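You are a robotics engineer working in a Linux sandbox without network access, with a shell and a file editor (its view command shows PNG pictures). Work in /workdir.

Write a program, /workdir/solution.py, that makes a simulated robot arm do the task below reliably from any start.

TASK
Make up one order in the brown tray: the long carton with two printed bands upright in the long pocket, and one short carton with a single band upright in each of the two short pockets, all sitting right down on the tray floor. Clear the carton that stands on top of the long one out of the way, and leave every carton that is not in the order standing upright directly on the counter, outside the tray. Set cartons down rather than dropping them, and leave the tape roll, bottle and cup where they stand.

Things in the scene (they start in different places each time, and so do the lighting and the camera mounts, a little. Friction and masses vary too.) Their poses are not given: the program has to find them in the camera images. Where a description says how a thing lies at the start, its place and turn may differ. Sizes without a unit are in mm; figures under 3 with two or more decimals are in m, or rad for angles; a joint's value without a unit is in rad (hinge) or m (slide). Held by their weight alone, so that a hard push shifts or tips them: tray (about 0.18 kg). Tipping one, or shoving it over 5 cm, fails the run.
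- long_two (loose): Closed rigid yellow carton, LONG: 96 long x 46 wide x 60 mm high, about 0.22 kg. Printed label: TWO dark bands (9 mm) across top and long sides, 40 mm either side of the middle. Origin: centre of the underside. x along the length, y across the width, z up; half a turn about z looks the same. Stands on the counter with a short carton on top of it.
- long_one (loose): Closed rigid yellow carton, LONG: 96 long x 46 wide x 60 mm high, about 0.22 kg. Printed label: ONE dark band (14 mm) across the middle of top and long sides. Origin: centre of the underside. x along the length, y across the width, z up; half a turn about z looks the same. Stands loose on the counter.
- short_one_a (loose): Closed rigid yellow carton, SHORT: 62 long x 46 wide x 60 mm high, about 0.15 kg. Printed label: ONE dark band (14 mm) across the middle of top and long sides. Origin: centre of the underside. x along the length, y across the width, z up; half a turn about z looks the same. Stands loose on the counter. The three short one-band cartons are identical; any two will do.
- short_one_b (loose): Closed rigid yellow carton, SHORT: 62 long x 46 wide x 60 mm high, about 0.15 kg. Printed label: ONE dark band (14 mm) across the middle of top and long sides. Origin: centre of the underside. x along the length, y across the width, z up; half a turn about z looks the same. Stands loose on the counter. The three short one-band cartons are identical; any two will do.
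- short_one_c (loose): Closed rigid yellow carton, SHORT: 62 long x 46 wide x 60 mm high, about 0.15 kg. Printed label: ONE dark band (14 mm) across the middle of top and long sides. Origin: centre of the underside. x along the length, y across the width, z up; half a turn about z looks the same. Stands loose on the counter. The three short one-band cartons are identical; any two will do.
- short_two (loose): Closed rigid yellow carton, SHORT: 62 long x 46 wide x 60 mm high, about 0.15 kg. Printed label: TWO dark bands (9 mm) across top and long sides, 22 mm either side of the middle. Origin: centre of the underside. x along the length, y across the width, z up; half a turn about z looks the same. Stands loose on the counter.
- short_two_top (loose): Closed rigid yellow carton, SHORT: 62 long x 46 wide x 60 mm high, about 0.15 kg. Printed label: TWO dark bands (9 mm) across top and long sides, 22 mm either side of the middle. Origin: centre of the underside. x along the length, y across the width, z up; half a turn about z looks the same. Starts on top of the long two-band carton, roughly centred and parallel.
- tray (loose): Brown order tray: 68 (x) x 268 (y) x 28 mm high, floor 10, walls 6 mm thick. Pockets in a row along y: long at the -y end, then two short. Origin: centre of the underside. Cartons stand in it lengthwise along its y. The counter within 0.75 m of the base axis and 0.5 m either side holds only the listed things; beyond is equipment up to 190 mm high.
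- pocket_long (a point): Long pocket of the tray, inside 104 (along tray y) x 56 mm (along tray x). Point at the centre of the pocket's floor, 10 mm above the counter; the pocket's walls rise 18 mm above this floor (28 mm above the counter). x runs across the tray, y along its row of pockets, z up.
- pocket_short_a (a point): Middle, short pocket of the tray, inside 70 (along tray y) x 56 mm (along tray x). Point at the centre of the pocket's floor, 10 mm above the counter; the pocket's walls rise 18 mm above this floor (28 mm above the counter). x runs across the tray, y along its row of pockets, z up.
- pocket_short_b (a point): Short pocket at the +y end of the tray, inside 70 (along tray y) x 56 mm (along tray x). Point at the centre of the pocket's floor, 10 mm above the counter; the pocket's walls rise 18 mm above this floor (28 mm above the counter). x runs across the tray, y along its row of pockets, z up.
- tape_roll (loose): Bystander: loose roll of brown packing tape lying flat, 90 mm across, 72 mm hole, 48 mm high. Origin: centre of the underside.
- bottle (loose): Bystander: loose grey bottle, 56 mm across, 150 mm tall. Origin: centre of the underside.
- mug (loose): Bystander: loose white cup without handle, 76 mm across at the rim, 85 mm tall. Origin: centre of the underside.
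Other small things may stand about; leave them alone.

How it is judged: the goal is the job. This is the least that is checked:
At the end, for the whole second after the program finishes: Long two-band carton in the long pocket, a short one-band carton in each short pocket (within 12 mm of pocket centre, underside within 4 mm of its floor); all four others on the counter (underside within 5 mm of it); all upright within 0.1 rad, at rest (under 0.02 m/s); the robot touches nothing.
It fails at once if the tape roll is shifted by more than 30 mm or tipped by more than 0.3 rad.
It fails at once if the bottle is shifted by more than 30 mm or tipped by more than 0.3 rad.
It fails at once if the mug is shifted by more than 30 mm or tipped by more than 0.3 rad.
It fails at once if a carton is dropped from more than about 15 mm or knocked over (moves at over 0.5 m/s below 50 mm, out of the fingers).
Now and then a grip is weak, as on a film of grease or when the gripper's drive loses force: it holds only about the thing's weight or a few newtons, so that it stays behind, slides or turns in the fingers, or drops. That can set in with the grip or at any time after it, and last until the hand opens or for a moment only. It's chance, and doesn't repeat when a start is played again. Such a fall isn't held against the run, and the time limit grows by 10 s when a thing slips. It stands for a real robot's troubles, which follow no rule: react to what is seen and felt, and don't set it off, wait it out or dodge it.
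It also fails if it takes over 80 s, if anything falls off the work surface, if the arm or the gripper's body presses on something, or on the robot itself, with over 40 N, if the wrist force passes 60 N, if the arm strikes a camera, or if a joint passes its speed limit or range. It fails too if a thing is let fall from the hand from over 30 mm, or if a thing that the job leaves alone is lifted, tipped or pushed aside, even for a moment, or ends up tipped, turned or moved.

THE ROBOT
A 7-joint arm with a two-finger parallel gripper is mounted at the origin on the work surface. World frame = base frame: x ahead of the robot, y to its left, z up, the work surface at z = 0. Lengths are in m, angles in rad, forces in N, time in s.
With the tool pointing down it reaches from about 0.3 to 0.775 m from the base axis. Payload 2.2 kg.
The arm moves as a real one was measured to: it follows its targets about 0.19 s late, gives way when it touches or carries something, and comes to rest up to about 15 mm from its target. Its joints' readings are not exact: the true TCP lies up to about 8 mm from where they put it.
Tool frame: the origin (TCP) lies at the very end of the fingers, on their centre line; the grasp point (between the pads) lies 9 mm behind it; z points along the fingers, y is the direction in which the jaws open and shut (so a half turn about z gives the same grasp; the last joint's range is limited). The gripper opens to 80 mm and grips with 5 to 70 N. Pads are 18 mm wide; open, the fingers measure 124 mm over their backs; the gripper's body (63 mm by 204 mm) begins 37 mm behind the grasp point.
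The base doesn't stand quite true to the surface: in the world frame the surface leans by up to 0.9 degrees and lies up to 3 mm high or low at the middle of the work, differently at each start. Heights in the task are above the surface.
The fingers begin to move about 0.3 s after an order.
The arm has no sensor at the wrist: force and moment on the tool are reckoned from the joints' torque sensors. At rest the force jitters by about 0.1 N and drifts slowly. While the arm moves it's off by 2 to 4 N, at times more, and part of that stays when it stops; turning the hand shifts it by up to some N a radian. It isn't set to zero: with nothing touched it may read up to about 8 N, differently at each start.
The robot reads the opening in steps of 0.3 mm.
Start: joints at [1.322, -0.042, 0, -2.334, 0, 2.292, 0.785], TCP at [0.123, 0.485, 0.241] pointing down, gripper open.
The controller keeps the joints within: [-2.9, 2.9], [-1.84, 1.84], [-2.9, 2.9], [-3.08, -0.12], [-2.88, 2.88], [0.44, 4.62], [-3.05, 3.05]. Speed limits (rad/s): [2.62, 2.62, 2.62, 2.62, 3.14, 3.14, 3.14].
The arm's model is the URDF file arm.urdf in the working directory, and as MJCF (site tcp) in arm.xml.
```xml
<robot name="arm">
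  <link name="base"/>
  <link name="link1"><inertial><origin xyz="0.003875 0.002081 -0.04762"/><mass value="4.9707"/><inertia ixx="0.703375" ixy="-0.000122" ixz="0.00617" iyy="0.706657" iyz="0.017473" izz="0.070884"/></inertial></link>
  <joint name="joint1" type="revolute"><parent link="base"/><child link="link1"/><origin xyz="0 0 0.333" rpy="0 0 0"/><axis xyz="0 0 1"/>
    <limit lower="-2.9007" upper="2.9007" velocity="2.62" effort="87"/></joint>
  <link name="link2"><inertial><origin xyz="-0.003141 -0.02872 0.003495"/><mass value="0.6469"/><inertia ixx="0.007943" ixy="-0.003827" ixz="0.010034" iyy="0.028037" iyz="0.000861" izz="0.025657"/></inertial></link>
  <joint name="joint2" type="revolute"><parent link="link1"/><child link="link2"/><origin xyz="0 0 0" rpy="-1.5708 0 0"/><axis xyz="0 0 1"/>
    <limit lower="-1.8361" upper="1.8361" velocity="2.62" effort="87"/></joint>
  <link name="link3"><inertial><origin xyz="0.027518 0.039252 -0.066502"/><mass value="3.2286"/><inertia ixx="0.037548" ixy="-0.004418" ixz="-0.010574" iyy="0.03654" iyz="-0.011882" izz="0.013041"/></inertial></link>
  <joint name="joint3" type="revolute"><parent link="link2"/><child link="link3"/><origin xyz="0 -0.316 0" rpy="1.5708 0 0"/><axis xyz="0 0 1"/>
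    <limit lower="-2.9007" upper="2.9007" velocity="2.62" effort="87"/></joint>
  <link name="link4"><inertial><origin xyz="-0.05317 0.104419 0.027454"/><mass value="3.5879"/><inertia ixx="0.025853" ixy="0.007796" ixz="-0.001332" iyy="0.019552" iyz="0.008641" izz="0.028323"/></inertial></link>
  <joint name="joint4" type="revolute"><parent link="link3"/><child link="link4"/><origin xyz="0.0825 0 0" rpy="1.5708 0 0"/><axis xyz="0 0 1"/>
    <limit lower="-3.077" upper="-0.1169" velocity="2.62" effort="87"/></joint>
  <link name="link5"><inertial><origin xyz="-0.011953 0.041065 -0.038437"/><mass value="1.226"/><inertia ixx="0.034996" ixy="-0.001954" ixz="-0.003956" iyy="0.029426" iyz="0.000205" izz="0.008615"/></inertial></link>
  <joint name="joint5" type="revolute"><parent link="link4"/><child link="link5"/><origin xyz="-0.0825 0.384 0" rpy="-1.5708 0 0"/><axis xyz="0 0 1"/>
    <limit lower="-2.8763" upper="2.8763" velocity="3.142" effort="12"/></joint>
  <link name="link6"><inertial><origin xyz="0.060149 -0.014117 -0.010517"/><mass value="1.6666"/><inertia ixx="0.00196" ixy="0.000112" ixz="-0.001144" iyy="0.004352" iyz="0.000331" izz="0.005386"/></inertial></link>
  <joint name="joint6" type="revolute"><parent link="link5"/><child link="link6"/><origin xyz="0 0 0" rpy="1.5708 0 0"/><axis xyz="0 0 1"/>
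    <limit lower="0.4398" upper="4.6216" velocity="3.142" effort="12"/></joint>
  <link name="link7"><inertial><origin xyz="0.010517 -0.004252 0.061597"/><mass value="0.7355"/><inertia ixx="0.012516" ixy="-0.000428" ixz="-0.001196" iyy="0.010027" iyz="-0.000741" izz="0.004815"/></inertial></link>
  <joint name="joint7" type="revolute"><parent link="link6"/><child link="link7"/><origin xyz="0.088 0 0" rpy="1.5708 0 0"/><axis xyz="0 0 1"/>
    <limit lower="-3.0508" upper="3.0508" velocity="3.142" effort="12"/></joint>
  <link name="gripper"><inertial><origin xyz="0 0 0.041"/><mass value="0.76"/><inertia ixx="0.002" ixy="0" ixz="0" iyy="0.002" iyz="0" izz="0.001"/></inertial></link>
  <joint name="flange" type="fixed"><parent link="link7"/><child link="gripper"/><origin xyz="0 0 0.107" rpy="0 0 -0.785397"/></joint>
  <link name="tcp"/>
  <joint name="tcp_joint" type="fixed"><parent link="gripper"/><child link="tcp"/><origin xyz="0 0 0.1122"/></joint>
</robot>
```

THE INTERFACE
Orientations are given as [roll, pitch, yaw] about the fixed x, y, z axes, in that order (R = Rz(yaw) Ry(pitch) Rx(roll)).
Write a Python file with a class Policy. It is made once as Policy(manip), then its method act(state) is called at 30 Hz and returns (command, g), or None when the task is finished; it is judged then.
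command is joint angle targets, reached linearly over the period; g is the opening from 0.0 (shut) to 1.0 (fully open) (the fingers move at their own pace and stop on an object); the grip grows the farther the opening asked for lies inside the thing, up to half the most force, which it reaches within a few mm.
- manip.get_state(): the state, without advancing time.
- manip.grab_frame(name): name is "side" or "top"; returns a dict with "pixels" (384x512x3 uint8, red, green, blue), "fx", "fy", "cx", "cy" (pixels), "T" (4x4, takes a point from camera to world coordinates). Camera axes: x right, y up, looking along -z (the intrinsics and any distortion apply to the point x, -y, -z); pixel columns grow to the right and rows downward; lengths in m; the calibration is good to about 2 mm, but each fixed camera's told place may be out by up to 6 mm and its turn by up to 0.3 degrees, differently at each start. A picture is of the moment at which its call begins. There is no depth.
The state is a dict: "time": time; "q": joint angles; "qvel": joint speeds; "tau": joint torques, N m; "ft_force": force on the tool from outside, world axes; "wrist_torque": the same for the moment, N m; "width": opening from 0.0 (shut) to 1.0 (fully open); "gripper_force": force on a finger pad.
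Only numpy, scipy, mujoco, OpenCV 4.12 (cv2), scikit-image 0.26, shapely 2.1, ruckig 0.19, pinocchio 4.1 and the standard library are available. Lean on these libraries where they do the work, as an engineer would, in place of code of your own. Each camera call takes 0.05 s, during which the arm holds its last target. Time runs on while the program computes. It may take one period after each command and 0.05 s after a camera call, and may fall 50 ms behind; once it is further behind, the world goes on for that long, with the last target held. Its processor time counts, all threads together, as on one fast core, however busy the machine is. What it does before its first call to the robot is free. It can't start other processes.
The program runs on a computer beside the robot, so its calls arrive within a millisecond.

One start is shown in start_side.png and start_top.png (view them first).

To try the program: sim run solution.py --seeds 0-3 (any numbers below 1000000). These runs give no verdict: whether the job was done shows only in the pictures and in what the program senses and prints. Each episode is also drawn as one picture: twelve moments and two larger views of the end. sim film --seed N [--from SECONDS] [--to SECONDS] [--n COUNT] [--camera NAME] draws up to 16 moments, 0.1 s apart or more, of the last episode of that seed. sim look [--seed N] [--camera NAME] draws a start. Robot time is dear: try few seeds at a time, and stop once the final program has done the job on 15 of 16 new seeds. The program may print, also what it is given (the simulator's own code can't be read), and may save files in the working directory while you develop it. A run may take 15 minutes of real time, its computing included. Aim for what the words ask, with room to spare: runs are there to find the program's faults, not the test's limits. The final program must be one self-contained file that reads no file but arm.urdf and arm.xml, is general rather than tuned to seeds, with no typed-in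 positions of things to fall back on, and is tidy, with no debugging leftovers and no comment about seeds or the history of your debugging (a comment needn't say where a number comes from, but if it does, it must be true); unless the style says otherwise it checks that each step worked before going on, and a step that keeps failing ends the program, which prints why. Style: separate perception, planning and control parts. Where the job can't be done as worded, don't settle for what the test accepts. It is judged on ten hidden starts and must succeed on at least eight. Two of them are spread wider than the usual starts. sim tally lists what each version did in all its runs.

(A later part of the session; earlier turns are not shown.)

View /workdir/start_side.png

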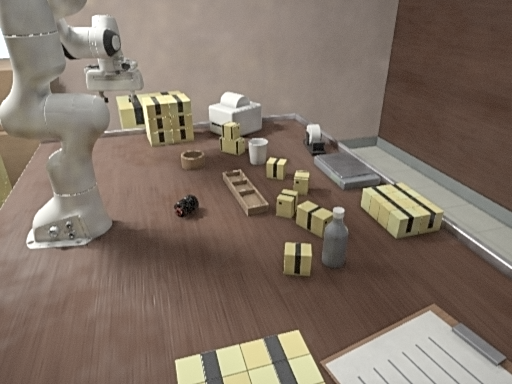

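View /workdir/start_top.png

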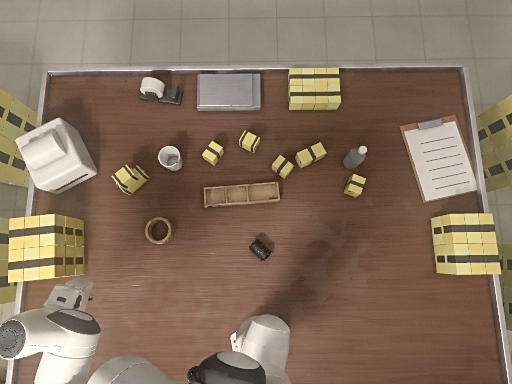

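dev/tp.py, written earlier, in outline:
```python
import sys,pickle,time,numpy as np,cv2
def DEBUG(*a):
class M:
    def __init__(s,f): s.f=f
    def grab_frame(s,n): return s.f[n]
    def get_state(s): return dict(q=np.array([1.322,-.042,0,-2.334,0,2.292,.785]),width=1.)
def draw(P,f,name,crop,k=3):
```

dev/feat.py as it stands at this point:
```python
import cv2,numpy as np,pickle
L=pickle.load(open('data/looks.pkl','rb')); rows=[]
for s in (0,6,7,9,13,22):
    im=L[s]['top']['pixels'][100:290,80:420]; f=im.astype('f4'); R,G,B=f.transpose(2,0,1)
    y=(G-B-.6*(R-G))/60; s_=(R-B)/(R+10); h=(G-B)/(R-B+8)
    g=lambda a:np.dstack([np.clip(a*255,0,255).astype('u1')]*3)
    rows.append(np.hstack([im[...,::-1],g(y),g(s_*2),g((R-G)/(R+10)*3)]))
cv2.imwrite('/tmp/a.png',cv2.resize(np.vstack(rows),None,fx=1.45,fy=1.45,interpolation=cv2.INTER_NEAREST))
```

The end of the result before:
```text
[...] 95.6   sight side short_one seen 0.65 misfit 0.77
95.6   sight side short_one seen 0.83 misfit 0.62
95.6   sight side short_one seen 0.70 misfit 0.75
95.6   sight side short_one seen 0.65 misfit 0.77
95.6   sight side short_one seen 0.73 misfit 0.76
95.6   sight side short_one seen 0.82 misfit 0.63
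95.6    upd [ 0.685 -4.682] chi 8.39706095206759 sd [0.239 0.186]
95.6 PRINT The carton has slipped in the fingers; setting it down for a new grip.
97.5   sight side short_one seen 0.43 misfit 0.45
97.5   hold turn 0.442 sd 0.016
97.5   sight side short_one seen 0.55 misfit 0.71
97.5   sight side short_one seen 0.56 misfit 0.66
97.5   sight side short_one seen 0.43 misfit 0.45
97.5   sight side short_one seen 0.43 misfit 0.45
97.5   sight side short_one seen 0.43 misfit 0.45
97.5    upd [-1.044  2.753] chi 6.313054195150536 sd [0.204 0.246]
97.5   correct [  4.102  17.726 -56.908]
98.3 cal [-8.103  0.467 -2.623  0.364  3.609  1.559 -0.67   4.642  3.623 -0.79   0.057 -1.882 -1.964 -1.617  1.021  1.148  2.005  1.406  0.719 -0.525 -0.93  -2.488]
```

```bash
cd /workdir; cat > dev/frames.py <<'E'
import sys; sys.path.insert(0,'dev')
from tp import *
log,fr=pickle.load(open('data/run_%s.pkl'%sys.argv[1],'rb')); c=Calibration(Kinematics()); ims=[]
T=np.array([l[0]['time'] for l in log])
for n,st,f in fr:
    if n!='side' or c.tool(st['q']).p[2]>.17: continue
    c.told[n]=f; c.mean[:22]=log[np.searchsorted(T,st['time'])-1][4]; cam=c.camera(n); tool=c.tool(st['q'])
    u=np.round(cam.project(tool.p)).astype(int); k=6; w=27
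    im=cv2.resize(cv2.getRectSubPix(f['pixels'],(2*w+1,2*w+1),tuple(map(float,u)))[...,::-1],None,fx=k,fy=k,interpolation=cv2.INTER_CUBIC); im2=im.copy()
    for b in hand_boxes(tool,st['width']*.08)[:3]:
        cv2.polylines(im2,[cv2.convexHull(np.round(((cam.project(corners(b))-u+w+.5)*k-.5)*16).astype('i4'))],True,(255,0,0),1,cv2.LINE_AA,4)
    cv2.putText(im,'%.1f'%st['time'],(5,20),0,.7,(0,0,255),2); ims.append(im if len(sys.argv)>2 else np.hstack([im,im2]))
n=6 if len(sys.argv)>2 else 3
ims=ims[:18]
while len(ims)%n: ims.append(ims[0]*0)
cv2.imwrite('/tmp/a.png',np.vstack([np.hstack(ims[i:i+n]) for i in range(0,len(ims),n)]))
E
cat > dev/trace.py <<'E'
import sys; sys.path.insert(0,'dev')
from tp import *
np.set_printoptions(precision=1)
log,fr=pickle.load(open('data/run_%s.pkl'%sys.argv[1],'rb')); c=Calibration(Kinematics()); a,b,k=float(sys.argv[2]),float(sys.argv[3]),int(sys.argv[4])
for st,ref,cmd,o,m in log[::k]:
    if a<=st['time']<=b:
        c.mean[:22]=m; p=c.tool(st['q']); r=c.tool(ref)
        print('%.2f'%st['time'],p.p*1e3,'err',(p.p-r.p)*1e3,'rot',Rotation.from_matrix(p.R@r.R.T).as_rotvec()*1e3,'F',st['ft_force'],'M',st['wrist_torque']*100,'w %.1f/%.0f gf %.1f'%(st['width']*80,o*1e3,st['gripper_force']))
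E
python dev/frames.py 0.2442; python dev/trace.py 0.2442 3.5 10.5 3;  python dev/trace.py 0.2442 82 85 3
```

View /tmp/a.png

```text
3.58 [ 441.1 -359.2  169.5] err [-1.1 -0.3  1.3] rot [ 3.   4.  -1.4] F [ 4.4 -1.9 -4.2] M [-46.3 -67.8 -24.1] w 80.0/80 gf 0.0
3.68 [ 441.  -359.1  149.7] err [-1.2 -0.2  0.9] rot [ 3.2  1.3 -1.2] F [ 4.3 -1.6 -5.1] M [-45.4 -67.3 -24.6] w 80.0/80 gf 0.0
3.78 [ 441.2 -358.9  141. ] err [-1.  -0.1  0.3] rot [ 1.8  0.2 -0.4] F [ 4.2 -2.4 -4.8] M [-54.  -65.  -24.3] w 80.0/80 gf 0.0
3.88 [ 441.9 -358.2  139.9] err [-0.4  0.7 -0.1] rot [1.8 0.4 1.3] F [ 4.2 -2.5 -3.5] M [-60.6 -64.8 -24.8] w 80.0/80 gf 0.0
3.98 [ 442.1 -358.   139.8] err [-0.2  0.9  0.5] rot [1.9 0.5 1.9] F [ 3.8 -2.5 -2.8] M [-58.1 -57.7 -24.5] w 80.0/80 gf 0.0
4.08 [ 442.3 -358.3  136.5] err [0.1 0.6 1.4] rot [ 0.9 -0.3  1.8] F [ 4.1 -1.9 -2.5] M [-46.6 -65.2 -23.6] w 80.0/80 gf 0.0
4.18 [ 442.5 -358.6  127.9] err [0.2 0.3 0.9] rot [0.6 0.2 1.7] F [ 4.4 -1.5 -3.1] M [-40.7 -67.7 -23.1] w 80.0/80 gf 0.0
4.28 [ 442.4 -358.8  116.4] err [ 0.2  0.1 -0.1] rot [0.9 0.6 0.5] F [ 5.  -2.  -3.8] M [-51.8 -78.  -27.9] w 80.0/80 gf 0.0
4.38 [ 442.3 -358.9  105.5] err [ 0.1 -0.  -0.5] rot [ 1.3  0.2 -1.5] F [ 3.6 -2.5 -4.8] M [-64.5 -53.5 -22.3] w 80.0/80 gf 0.0
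4.48 [ 442.1 -359.    97.6] err [-0.1 -0.1 -0.3] rot [ 0.6  0.3 -0.6] F [ 4.4 -1.9 -3.6] M [-48.6 -71.  -24.3] w 80.0/80 gf 0.0
4.58 [ 442.  -359.1   93.7] err [-0.2 -0.2 -0. ] rot [-0.1  0.  -0.4] F [ 4.6 -2.3 -3.3] M [-54.3 -70.7 -25.8] w 80.0/80 gf 0.0
4.68 [ 442.  -359.    93.1] err [-0.3 -0.1  0.1] rot [ 0.1  0.2 -0.6] F [ 4.1 -2.5 -2.4] M [-55.4 -66.4 -23.7] w 80.0/80 gf 0.0
4.78 [ 442.  -359.    93.1] err [-0.3 -0.1  0.1] rot [ 0.2  0.2 -0.6] F [ 4.1 -2.4 -3. ] M [-56.1 -65.6 -24.1] w 80.0/0 gf 0.0
4.88 [ 442.  -359.    93.1] err [-0.3 -0.1  0.1] rot [ 0.2  0.2 -0.5] F [ 3.9 -2.2 -3.3] M [-54.  -62.8 -24.1] w 80.0/0 gf 0.0
4.98 [ 442.  -359.    93.1] err [-0.2 -0.1  0.1] rot [ 0.2  0.2 -0.4] F [ 4.1 -2.3 -3.3] M [-57.5 -63.1 -23.5] w 80.0/0 gf 0.0
5.08 [ 442.1 -358.9   93.1] err [-0.2 -0.   0.1] rot [ 0.2  0.2 -0.3] F [ 4.1 -2.4 -3.1] M [-56.8 -62.8 -23.4] w 76.6/0 gf 0.0
5.18 [ 442.1 -358.9   93.1] err [-0.2  0.   0.1] rot [ 0.2  0.2 -0.3] F [ 3.9 -2.4 -3.3] M [-58.5 -59.1 -22.9] w 67.6/0 gf 0.0
5.28 [ 442.1 -358.9   93.1] err [-0.2  0.   0.1] rot [ 0.2  0.1 -0.3] F [ 3.9 -2.5 -3.3] M [-59.  -59.8 -24.4] w 57.9/0 gf 0.0
5.38 [ 442.1 -358.9   93.1] err [-0.2  0.   0.1] rot [ 0.2  0.1 -0.4] F [ 4.  -2.5 -3.2] M [-60.4 -60.  -23.1] w 47.9/0 gf 0.1
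5.48 [ 442.1 -358.9   93.1] err [-0.2  0.   0.1] rot [ 0.2  0.1 -0.3] F [ 3.7 -2.6 -3.1] M [-66.2 -56.  -23.5] w 45.5/0 gf 34.9
5.76 [ 442.1 -358.9   93.1] err [-0.2  0.  -1.1] rot [ 0.2  0.1 -0.3] F [ 3.8 -2.6 -3. ] M [-64.7 -57.1 -23.8] w 45.5/0 gf 34.9
5.86 [ 442.6 -359.1   97.2] err [ 0.4 -0.3 -7.4] rot [-0.8 -1.6 -0.2] F [ 4.6 -1.9 -7.4] M [-54.6 -70.1 -25.4] w 45.5/0 gf 34.9
5.96 [ 443.5 -359.3  109.8] err [ 1.3 -0.4 -8.4] rot [-1.7 -4.   0.2] F [ 4.5 -3.4 -5.4] M [-80.5 -69.3 -28.7] w 45.5/0 gf 34.9
6.06 [ 445.4 -356.6  119.9] err [ 1.6  0.4 -3.2] rot [-0.7 -3.7  1.3] F [ 3.4 -2.6 -5.4] M [-62.2 -50.9 -26. ] w 45.5/0 gf 34.9
6.16 [ 452.5 -348.3  124.6] err [2.  0.3 1.5] rot [-2.7 -4.6  1.5] F [ 2.8 -3.1 -5. ] M [-68.3 -45.4 -25. ] w 45.5/0 gf 34.9
6.26 [ 464.9 -331.3  124.6] err [ 1.5 -0.4  1.5] rot [-2.7 -4.1 -1.7] F [ 3.2 -3.6 -5.8] M [-74.4 -54.8 -26.7] w 45.5/0 gf 34.9
6.36 [ 481.6 -305.   123.3] err [-0.  -1.3  0.2] rot [-1.3 -1.8 -4.4] F [ 3.6 -3.2 -5.1] M [-66.4 -62.5 -25.4] w 45.5/0 gf 34.9
6.46 [ 501.7 -270.6  122.9] err [-0.3 -2.1 -0.1] rot [-0.8 -1.3 -6.3] F [ 3.4 -1.3 -5. ] M [-35.4 -60.2 -19.1] w 45.5/0 gf 34.9
6.56 [ 521.6 -230.1  122.6] err [ 0.2 -1.8 -0.5] rot [ 0.2 -1.  -6.5] F [ 2.9 -0.1 -5.7] M [-17.7 -58.1 -13.9] w 45.5/0 gf 34.9
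6.66 [ 538.  -188.9  122.2] err [ 0.8 -1.2 -0.9] rot [ 0.6 -0.5 -5.5] F [ 4.2  2.7 -5. ] M [ 18.9 -74.  -17.9] w 45.5/0 gf 34.9
6.76 [ 549.5 -152.4  122. ] err [ 1.1 -0.7 -1.1] rot [ 0.6  0.1 -3.5] F [ 1.7  3.  -5.2] M [ 23.2 -38.8  -5.3] w 45.5/0 gf 34.9
6.86 [ 556.  -124.6  121.9] err [ 0.9 -0.4 -1.2] rot [ 0.6  0.7 -1.1] F [ 2.1  4.  -5.1] M [ 42.  -50.3 -11.6] w 45.5/0 gf 34.9
6.96 [ 558.8 -107.5  122.1] err [ 0.2 -0.1 -1. ] rot [0.6 1.3 1.5] F [ 0.8  2.8 -4.8] M [ 20.4 -30.4  -3.4] w 45.5/0 gf 34.9
7.06 [ 559.1 -100.4  120.5] err [-0.8  0.5 -0.8] rot [0.9 3.6 4. ] F [ 0.7  2.6 -3.7] M [ 22.3 -30.6  -6. ] w 45.5/0 gf 34.9
7.16 [558.6 -99.7 110.6] err [-1.3  0.5  0.9] rot [0.8 5.5 3.4] F [ 1.3  2.6 -1.9] M [ 29.6 -32.7 -13.7] w 45.5/0 gf 34.9
7.26 [ 558.1 -100.1   92.1] err [-1.9  0.1  2.2] rot [0.4 5.8 1.9] F [ 1.8  2.8 -5. ] M [ 31.8 -50.7 -17.2] w 45.5/0 gf 34.9
7.36 [ 557.1 -100.2   73.6] err [-2.8 -0.1  1.9] rot [ 1.   4.8 -1.6] F [ 1.1  2.  -6.1] M [ 22.4 -31.2 -13.5] w 45.5/0 gf 34.9
7.46 [ 556.9 -100.4   64. ] err [-3.1 -0.3  0.4] rot [ 0.   3.2 -0.7] F [ 1.5  1.7 -6.4] M [ 10.4 -46.6 -11.9] w 45.5/0 gf 34.9
7.56 [ 557.6 -100.6   62.5] err [-2.4 -0.4 -0.6] rot [-0.3  2.3 -0.7] F [ 2.   2.4 -4.8] M [ 26.6 -49.3 -15.7] w 45.5/0 gf 34.9
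7.66 [ 559.4 -100.9   63.3] err [-0.6 -0.7  0.2] rot [-0.8 -0.7 -0.6] F [ 2.3  2.8 -5.4] M [ 28.5 -56.7 -17.4] w 45.5/0 gf 34.9
7.88 [ 560.1 -100.7   63.6] err [ 0.2 -0.5  1.4] rot [-0.8 -1.9 -0.2] F [ 2.5  2.7 -4.7] M [ 31.6 -62.3 -17.9] w 45.5/0 gf 34.9
7.98 [ 559.2 -100.6   60.7] err [-0.7 -0.4  1.6] rot [-0.4  0.9 -0.2] F [ 2.1  2.4 -4.7] M [ 28.  -51.5 -16.1] w 45.5/0 gf 34.9
8.08 [ 558.6 -100.6   56.4] err [-1.3 -0.4  0.5] rot [-0.6  1.5 -0.3] F [ 2.4  3.2 -4.9] M [ 40.  -54.5 -20.1] w 45.5/0 gf 34.9
8.18 [ 558.5 -100.6   54.2] err [-1.5 -0.5 -0.8] rot [-0.6  2.2 -0.3] F [ 1.9  2.9 -4.8] M [ 36.4 -46.6 -18.9] w 45.5/0 gf 34.9
8.28 [ 559.4 -100.8   54.6] err [-0.6 -0.6 -0.4] rot [-0.9  0.7 -0.2] F [ 1.5  2.8 -4.5] M [ 34.3 -41.  -16.5] w 45.5/0 gf 34.9
8.38 [ 560.1 -100.8   55.1] err [ 0.2 -0.6  0. ] rot [-1.  -0.7 -0.1] F [ 1.4  2.5 -4.1] M [ 27.3 -37.5 -14.2] w 45.5/0 gf 34.9
8.48 [ 560.  -100.7   54.8] err [ 0.  -0.5  0.6] rot [-0.9 -0.1  0. ] F [ 1.5  2.3 -3.7] M [ 25.6 -38.5 -13.8] w 45.5/0 gf 34.9
8.58 [ 559.4 -100.6   51.7] err [-0.5 -0.4  0.7] rot [-0.7  0.8 -0. ] F [ 1.5  2.7 -4.1] M [ 28.4 -39.2 -15.3] w 45.5/0 gf 34.9
8.68 [ 559.  -100.6   47. ] err [-1.  -0.4 -0.1] rot [-0.2  1.1  0.1] F [ 1.   2.3 -4.5] M [ 26.1 -31.4 -13.4] w 45.5/0 gf 34.9
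8.78 [ 559.1 -100.5   42.4] err [-0.9 -0.3 -0.7] rot [-0.3  1.4  0.4] F [ 1.6  2.4 -4.3] M [ 26.6 -38.  -15.1] w 45.5/0 gf 34.9
8.88 [ 559.5 -100.3   38.4] err [-0.5 -0.1 -0.6] rot [-0.5  1.1  0.9] F [ 1.3  3.  -4.5] M [ 36.7 -36.4 -16.5] w 45.5/0 gf 34.9
8.98 [ 559.7 -100.3   34.7] err [-0.3 -0.1 -0.3] rot [-0.2  0.6 -0.3] F [ 0.8  1.9 -3.7] M [ 20.7 -26.8 -11.8] w 45.5/0 gf 34.9
9.08 [ 560.6 -100.4   32.9] err [ 0.7 -0.1  0.2] rot [-0.4 -2.   0.2] F [-0.4  1.3 -0.5] M [-2.9  4.1 -7.6] w 45.5/80 gf 34.9
9.18 [ 561.2 -100.5   33.1] err [ 1.3 -0.1  0.4] rot [-0.6 -3.   0.4] F [-0.1  1.4 -2.4] M [ 8.  -7.7 -8.2] w 45.5/80 gf 34.9
9.28 [ 561.2 -100.5   33.1] err [ 1.3 -0.1  0.4] rot [-0.6 -3.   0.3] F [ 0.   1.7 -2.4] M [ 7.9 -6.3 -7. ] w 45.5/80 gf 34.9
9.38 [ 561.2 -100.5   33.1] err [ 1.3 -0.1  0.4] rot [-0.6 -3.   0.4] F [ 0.4  2.1 -3.4] M [ 20.  -18.7  -8.5] w 46.6/80 gf 0.0
9.48 [ 561.2 -100.5   33.1] err [ 1.3 -0.1  0.4] rot [-0.6 -3.   0.4] F [ 0.2  1.8 -3.4] M [ 15.5 -16.5  -8.5] w 54.8/80 gf 0.0
9.58 [ 561.2 -100.5   33.1] err [ 1.3 -0.1  0.4] rot [-0.6 -3.   0.4] F [ 0.1  1.7 -3.2] M [ 15.4 -16.7  -7.8] w 64.5/80 gf 0.0
9.68 [ 561.2 -100.5   33.1] err [ 1.3 -0.1  0.4] rot [-0.6 -3.   0.4] F [ 0.2  1.6 -3.4] M [ 13.3 -16.2  -7.4] w 74.5/80 gf 0.0
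9.78 [ 561.2 -100.5   33.1] err [ 1.3 -0.1 -0.3] rot [-0.6 -3.   0.4] F [ 0.1  1.5 -3.4] M [ 11.1 -16.8  -6.4] w 79.3/80 gf 0.0
9.88 [ 561.7 -100.5   37.4] err [ 1.9 -0.1 -3.6] rot [-0.6 -4.6  0.4] F [ 0.3  1.4 -5.7] M [  9.6 -20.7  -5.8] w 80.0/80 gf 0.0
9.98 [ 562.6 -100.3   51.2] err [ 2.8  0.1 -3.6] rot [ 0.2 -5.6  0.6] F [ 0.9  1.2 -4.7] M [  0.9 -34.5  -7.4] w 80.0/80 gf 0.0
10.08 [562.9 -99.9  66.1] err [ 3.   0.4 -1.1] rot [ 1.4 -5.   0.9] F [ 1.4  3.4 -3.3] M [ 39.  -40.7 -18.1] w 80.0/80 gf 0.0
10.18 [562.1 -99.6  73.4] err [2.2 0.8 1.5] rot [ 2.  -3.7  1.4] F [ 2.3  2.8 -3.3] M [ 30.6 -55.1 -18.3] w 80.0/80 gf 0.0
10.33 [559.7 -99.2  72.7] err [-0.2  1.1  0.6] rot [2.3 0.1 2.1] F [ 2.3  2.3 -3.7] M [ 24.5 -54.5 -17.3] w 80.0/80 gf 0.0
10.43 [559.  -99.1  73.5] err [-0.8  1.3 -3.1] rot [2.2 1.5 2.7] F [ 1.5  2.3 -6.6] M [ 23.  -41.8 -16.6] w 80.0/80 gf 0.0
82.00 [600.7  99.7  79.5] err [-0.2 -1.4  0.3] rot [-0.9  0.6 -2.1] F [ 1.3  2.5 -1.6] M [ 34.6 -32.  -14.2] w 80.0/80 gf 0.0
82.10 [600.6  99.7  76.2] err [-0.3 -1.4  1. ] rot [-1.   0.1 -2. ] F [ 1.4  2.1 -2. ] M [ 27.9 -34.3 -13.4] w 80.0/80 gf 0.0
82.20 [600.   99.7  67.4] err [-0.9 -1.4  0.4] rot [-1.2  1.  -2.1] F [ 1.9  2.4 -1.6] M [ 30.7 -40.2 -15.5] w 80.0/80 gf 0.0
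82.30 [599.7  99.9  56.1] err [-1.1 -1.2 -0.4] rot [-0.4  1.9 -1.6] F [ 1.2  2.8 -2.4] M [ 36.1 -31.1 -15.5] w 80.0/80 gf 0.0
82.40 [600.  100.1  45.4] err [-0.9 -1.  -0.5] rot [-0.9  1.4 -1. ] F [ 1.5  2.8 -3.9] M [ 36.4 -41.4 -16.6] w 80.0/80 gf 0.0
82.50 [600.3 100.3  37.7] err [-0.6 -0.8 -0.2] rot [-0.7  0.5 -1.2] F [ 1.1  1.7 -2.7] M [ 21.2 -26.3 -11. ] w 80.0/80 gf 0.0
82.60 [600.5 100.4  33.8] err [-0.4 -0.7 -0. ] rot [-0.1 -0.1 -1.3] F [ 1.5  1.6 -2.7] M [ 17.8 -35.  -10.7] w 80.0/80 gf 0.0
82.70 [600.7 100.6  33.1] err [-0.2 -0.5  0.1] rot [-0.2  0.2 -1. ] F [ 1.1  1.8 -2.1] M [ 23.7 -26.9 -11.3] w 80.0/80 gf 0.0
82.80 [601.  100.8  33.3] err [ 0.1 -0.3  0.3] rot [-0.1 -0.5 -0.7] F [ 1.5  1.6 -2.4] M [ 18.2 -35.5 -10.8] w 80.0/0 gf 0.0
82.90 [601.  100.8  33.3] err [ 0.1 -0.3  0.3] rot [-0.1 -0.5 -0.7] F [ 1.3  1.7 -2.4] M [ 16.9 -34.6 -10.3] w 80.0/0 gf 0.0
83.00 [601.  100.8  33.3] err [ 0.1 -0.3  0.3] rot [-0.1 -0.5 -0.7] F [ 1.5  1.7 -2.5] M [ 19.1 -34.6 -11.6] w 80.0/0 gf 0.0
83.10 [601.  100.8  33.3] err [ 0.1 -0.3  0.3] rot [-0.1 -0.5 -0.7] F [ 1.5  1.7 -2.5] M [ 18.9 -35.5 -10.6] w 76.6/0 gf 0.0
83.20 [601.  100.8  33.3] err [ 0.1 -0.3  0.3] rot [-0.1 -0.5 -0.7] F [ 1.6  1.5 -2.3] M [ 18.2 -35.7 -11.6] w 67.6/0 gf 0.0
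83.30 [601.  100.8  33.3] err [ 0.1 -0.3  0.3] rot [-0.1 -0.5 -0.7] F [ 1.6  1.6 -2.4] M [ 19.3 -36.4 -11.6] w 57.9/0 gf 0.0
83.40 [601.  100.8  33.3] err [ 0.1 -0.3  0.3] rot [-0.1 -0.5 -0.7] F [ 1.4  1.6 -2.2] M [ 18.4 -35.1 -10.6] w 47.9/0 gf 0.0
83.50 [601.  100.8  33.3] err [ 0.1 -0.3  0.3] rot [-0.1 -0.5 -0.7] F [ 1.2  1.8 -2. ] M [ 16.6 -33.7 -11.4] w 45.5/0 gf 34.9
83.75 [601.1 100.6  33.4] err [ 0.1 -0.3 -0.6] rot [-0.1 -0.6 -0.7] F [ 1.5  1.8 -2. ] M [ 20.2 -40.3 -12.4] w 45.9/0 gf 4.4
83.85 [602.2 101.   37.7] err [ 1.2  0.1 -5.8] rot [ 0.7 -3.6 -0.6] F [ 0.8  2.4 -6.6] M [ 25.8 -30.4 -13.9] w 45.5/0 gf 4.4
83.95 [604.9 102.   55.9] err [ 3.9  1.1 -6.8] rot [ 2.9 -8.5 -0.1] F [ 0.6  2.5 -6.2] M [ 22.7 -30.2 -12.2] w 45.5/0 gf 4.4
84.05 [605.8 102.7  79.6] err [ 4.7  1.8 -3.4] rot [ 3.7 -7.6  1.5] F [ 1.   3.2 -3.1] M [ 37.6 -32.2 -14.8] w 30.3/0 gf 0.0
84.15 [604.3 102.6  95.2] err [3.7 2.  2.1] rot [ 3.9 -6.3  5. ] F [ 2.1  2.9 -3.6] M [ 31.8 -57.1 -16.9] w 10.3/0 gf 0.0
84.25 [601.6 101.8  98.7] err [2.  1.7 2.9] rot [ 4.6 -5.   5.5] F [ 2.9  2.8 -3.4] M [ 32.7 -70.6 -20.2] w 1.4/0 gf 0.0
84.35 [599.  101.   96.1] err [-0.2  1.1 -0. ] rot [2.4 0.3 4.8] F [ 2.   2.4 -4.2] M [ 27.2 -54.1 -16.5] w 0.3/0 gf 0.0
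84.45 [598.2 100.8  95. ] err [-1.1  0.9 -1.6] rot [1.3 2.4 4.2] F [ 2.1  3.  -3. ] M [ 39.5 -51.1 -18.4] w 0.3/0 gf 0.0
84.55 [599.  101.   99.4] err [-0.2  1.1 -3.5] rot [ 1.9 -0.5  3.7] F [ 1.7  2.4 -5.9] M [ 24.9 -44.2 -14. ] w 0.3/0 gf 0.0
84.65 [599.6 101.2 114.7] err [ 0.3  1.4 -3.2] rot [ 2.2 -2.5  3.4] F [ 1.5  2.  -6.1] M [ 17.  -44.  -11.7] w 0.3/0 gf 0.0
84.75 [599.7 101.2 138.4] err [ 0.4  1.3 -1.6] rot [ 1.8 -2.6  2.9] F [ 1.1  1.6 -4.9] M [ 11.5 -38.5  -9. ] w 0.3/0 gf 0.0
84.85 [599.7 101.  163.9] err [ 0.5  1.1 -0.1] rot [ 2.2 -2.5  2.4] F [ 0.8  2.4 -3.6] M [ 21.7 -34.9 -11.9] w 0.3/0 gf 0.0
84.95 [599.3 100.8 184.3] err [0.1 0.9 0.1] rot [ 1.8 -1.6  2.2] F [ 1.3  1.3 -3.8] M [  4.9 -43.7  -8.9] w 0.3/0 gf 0.0
```

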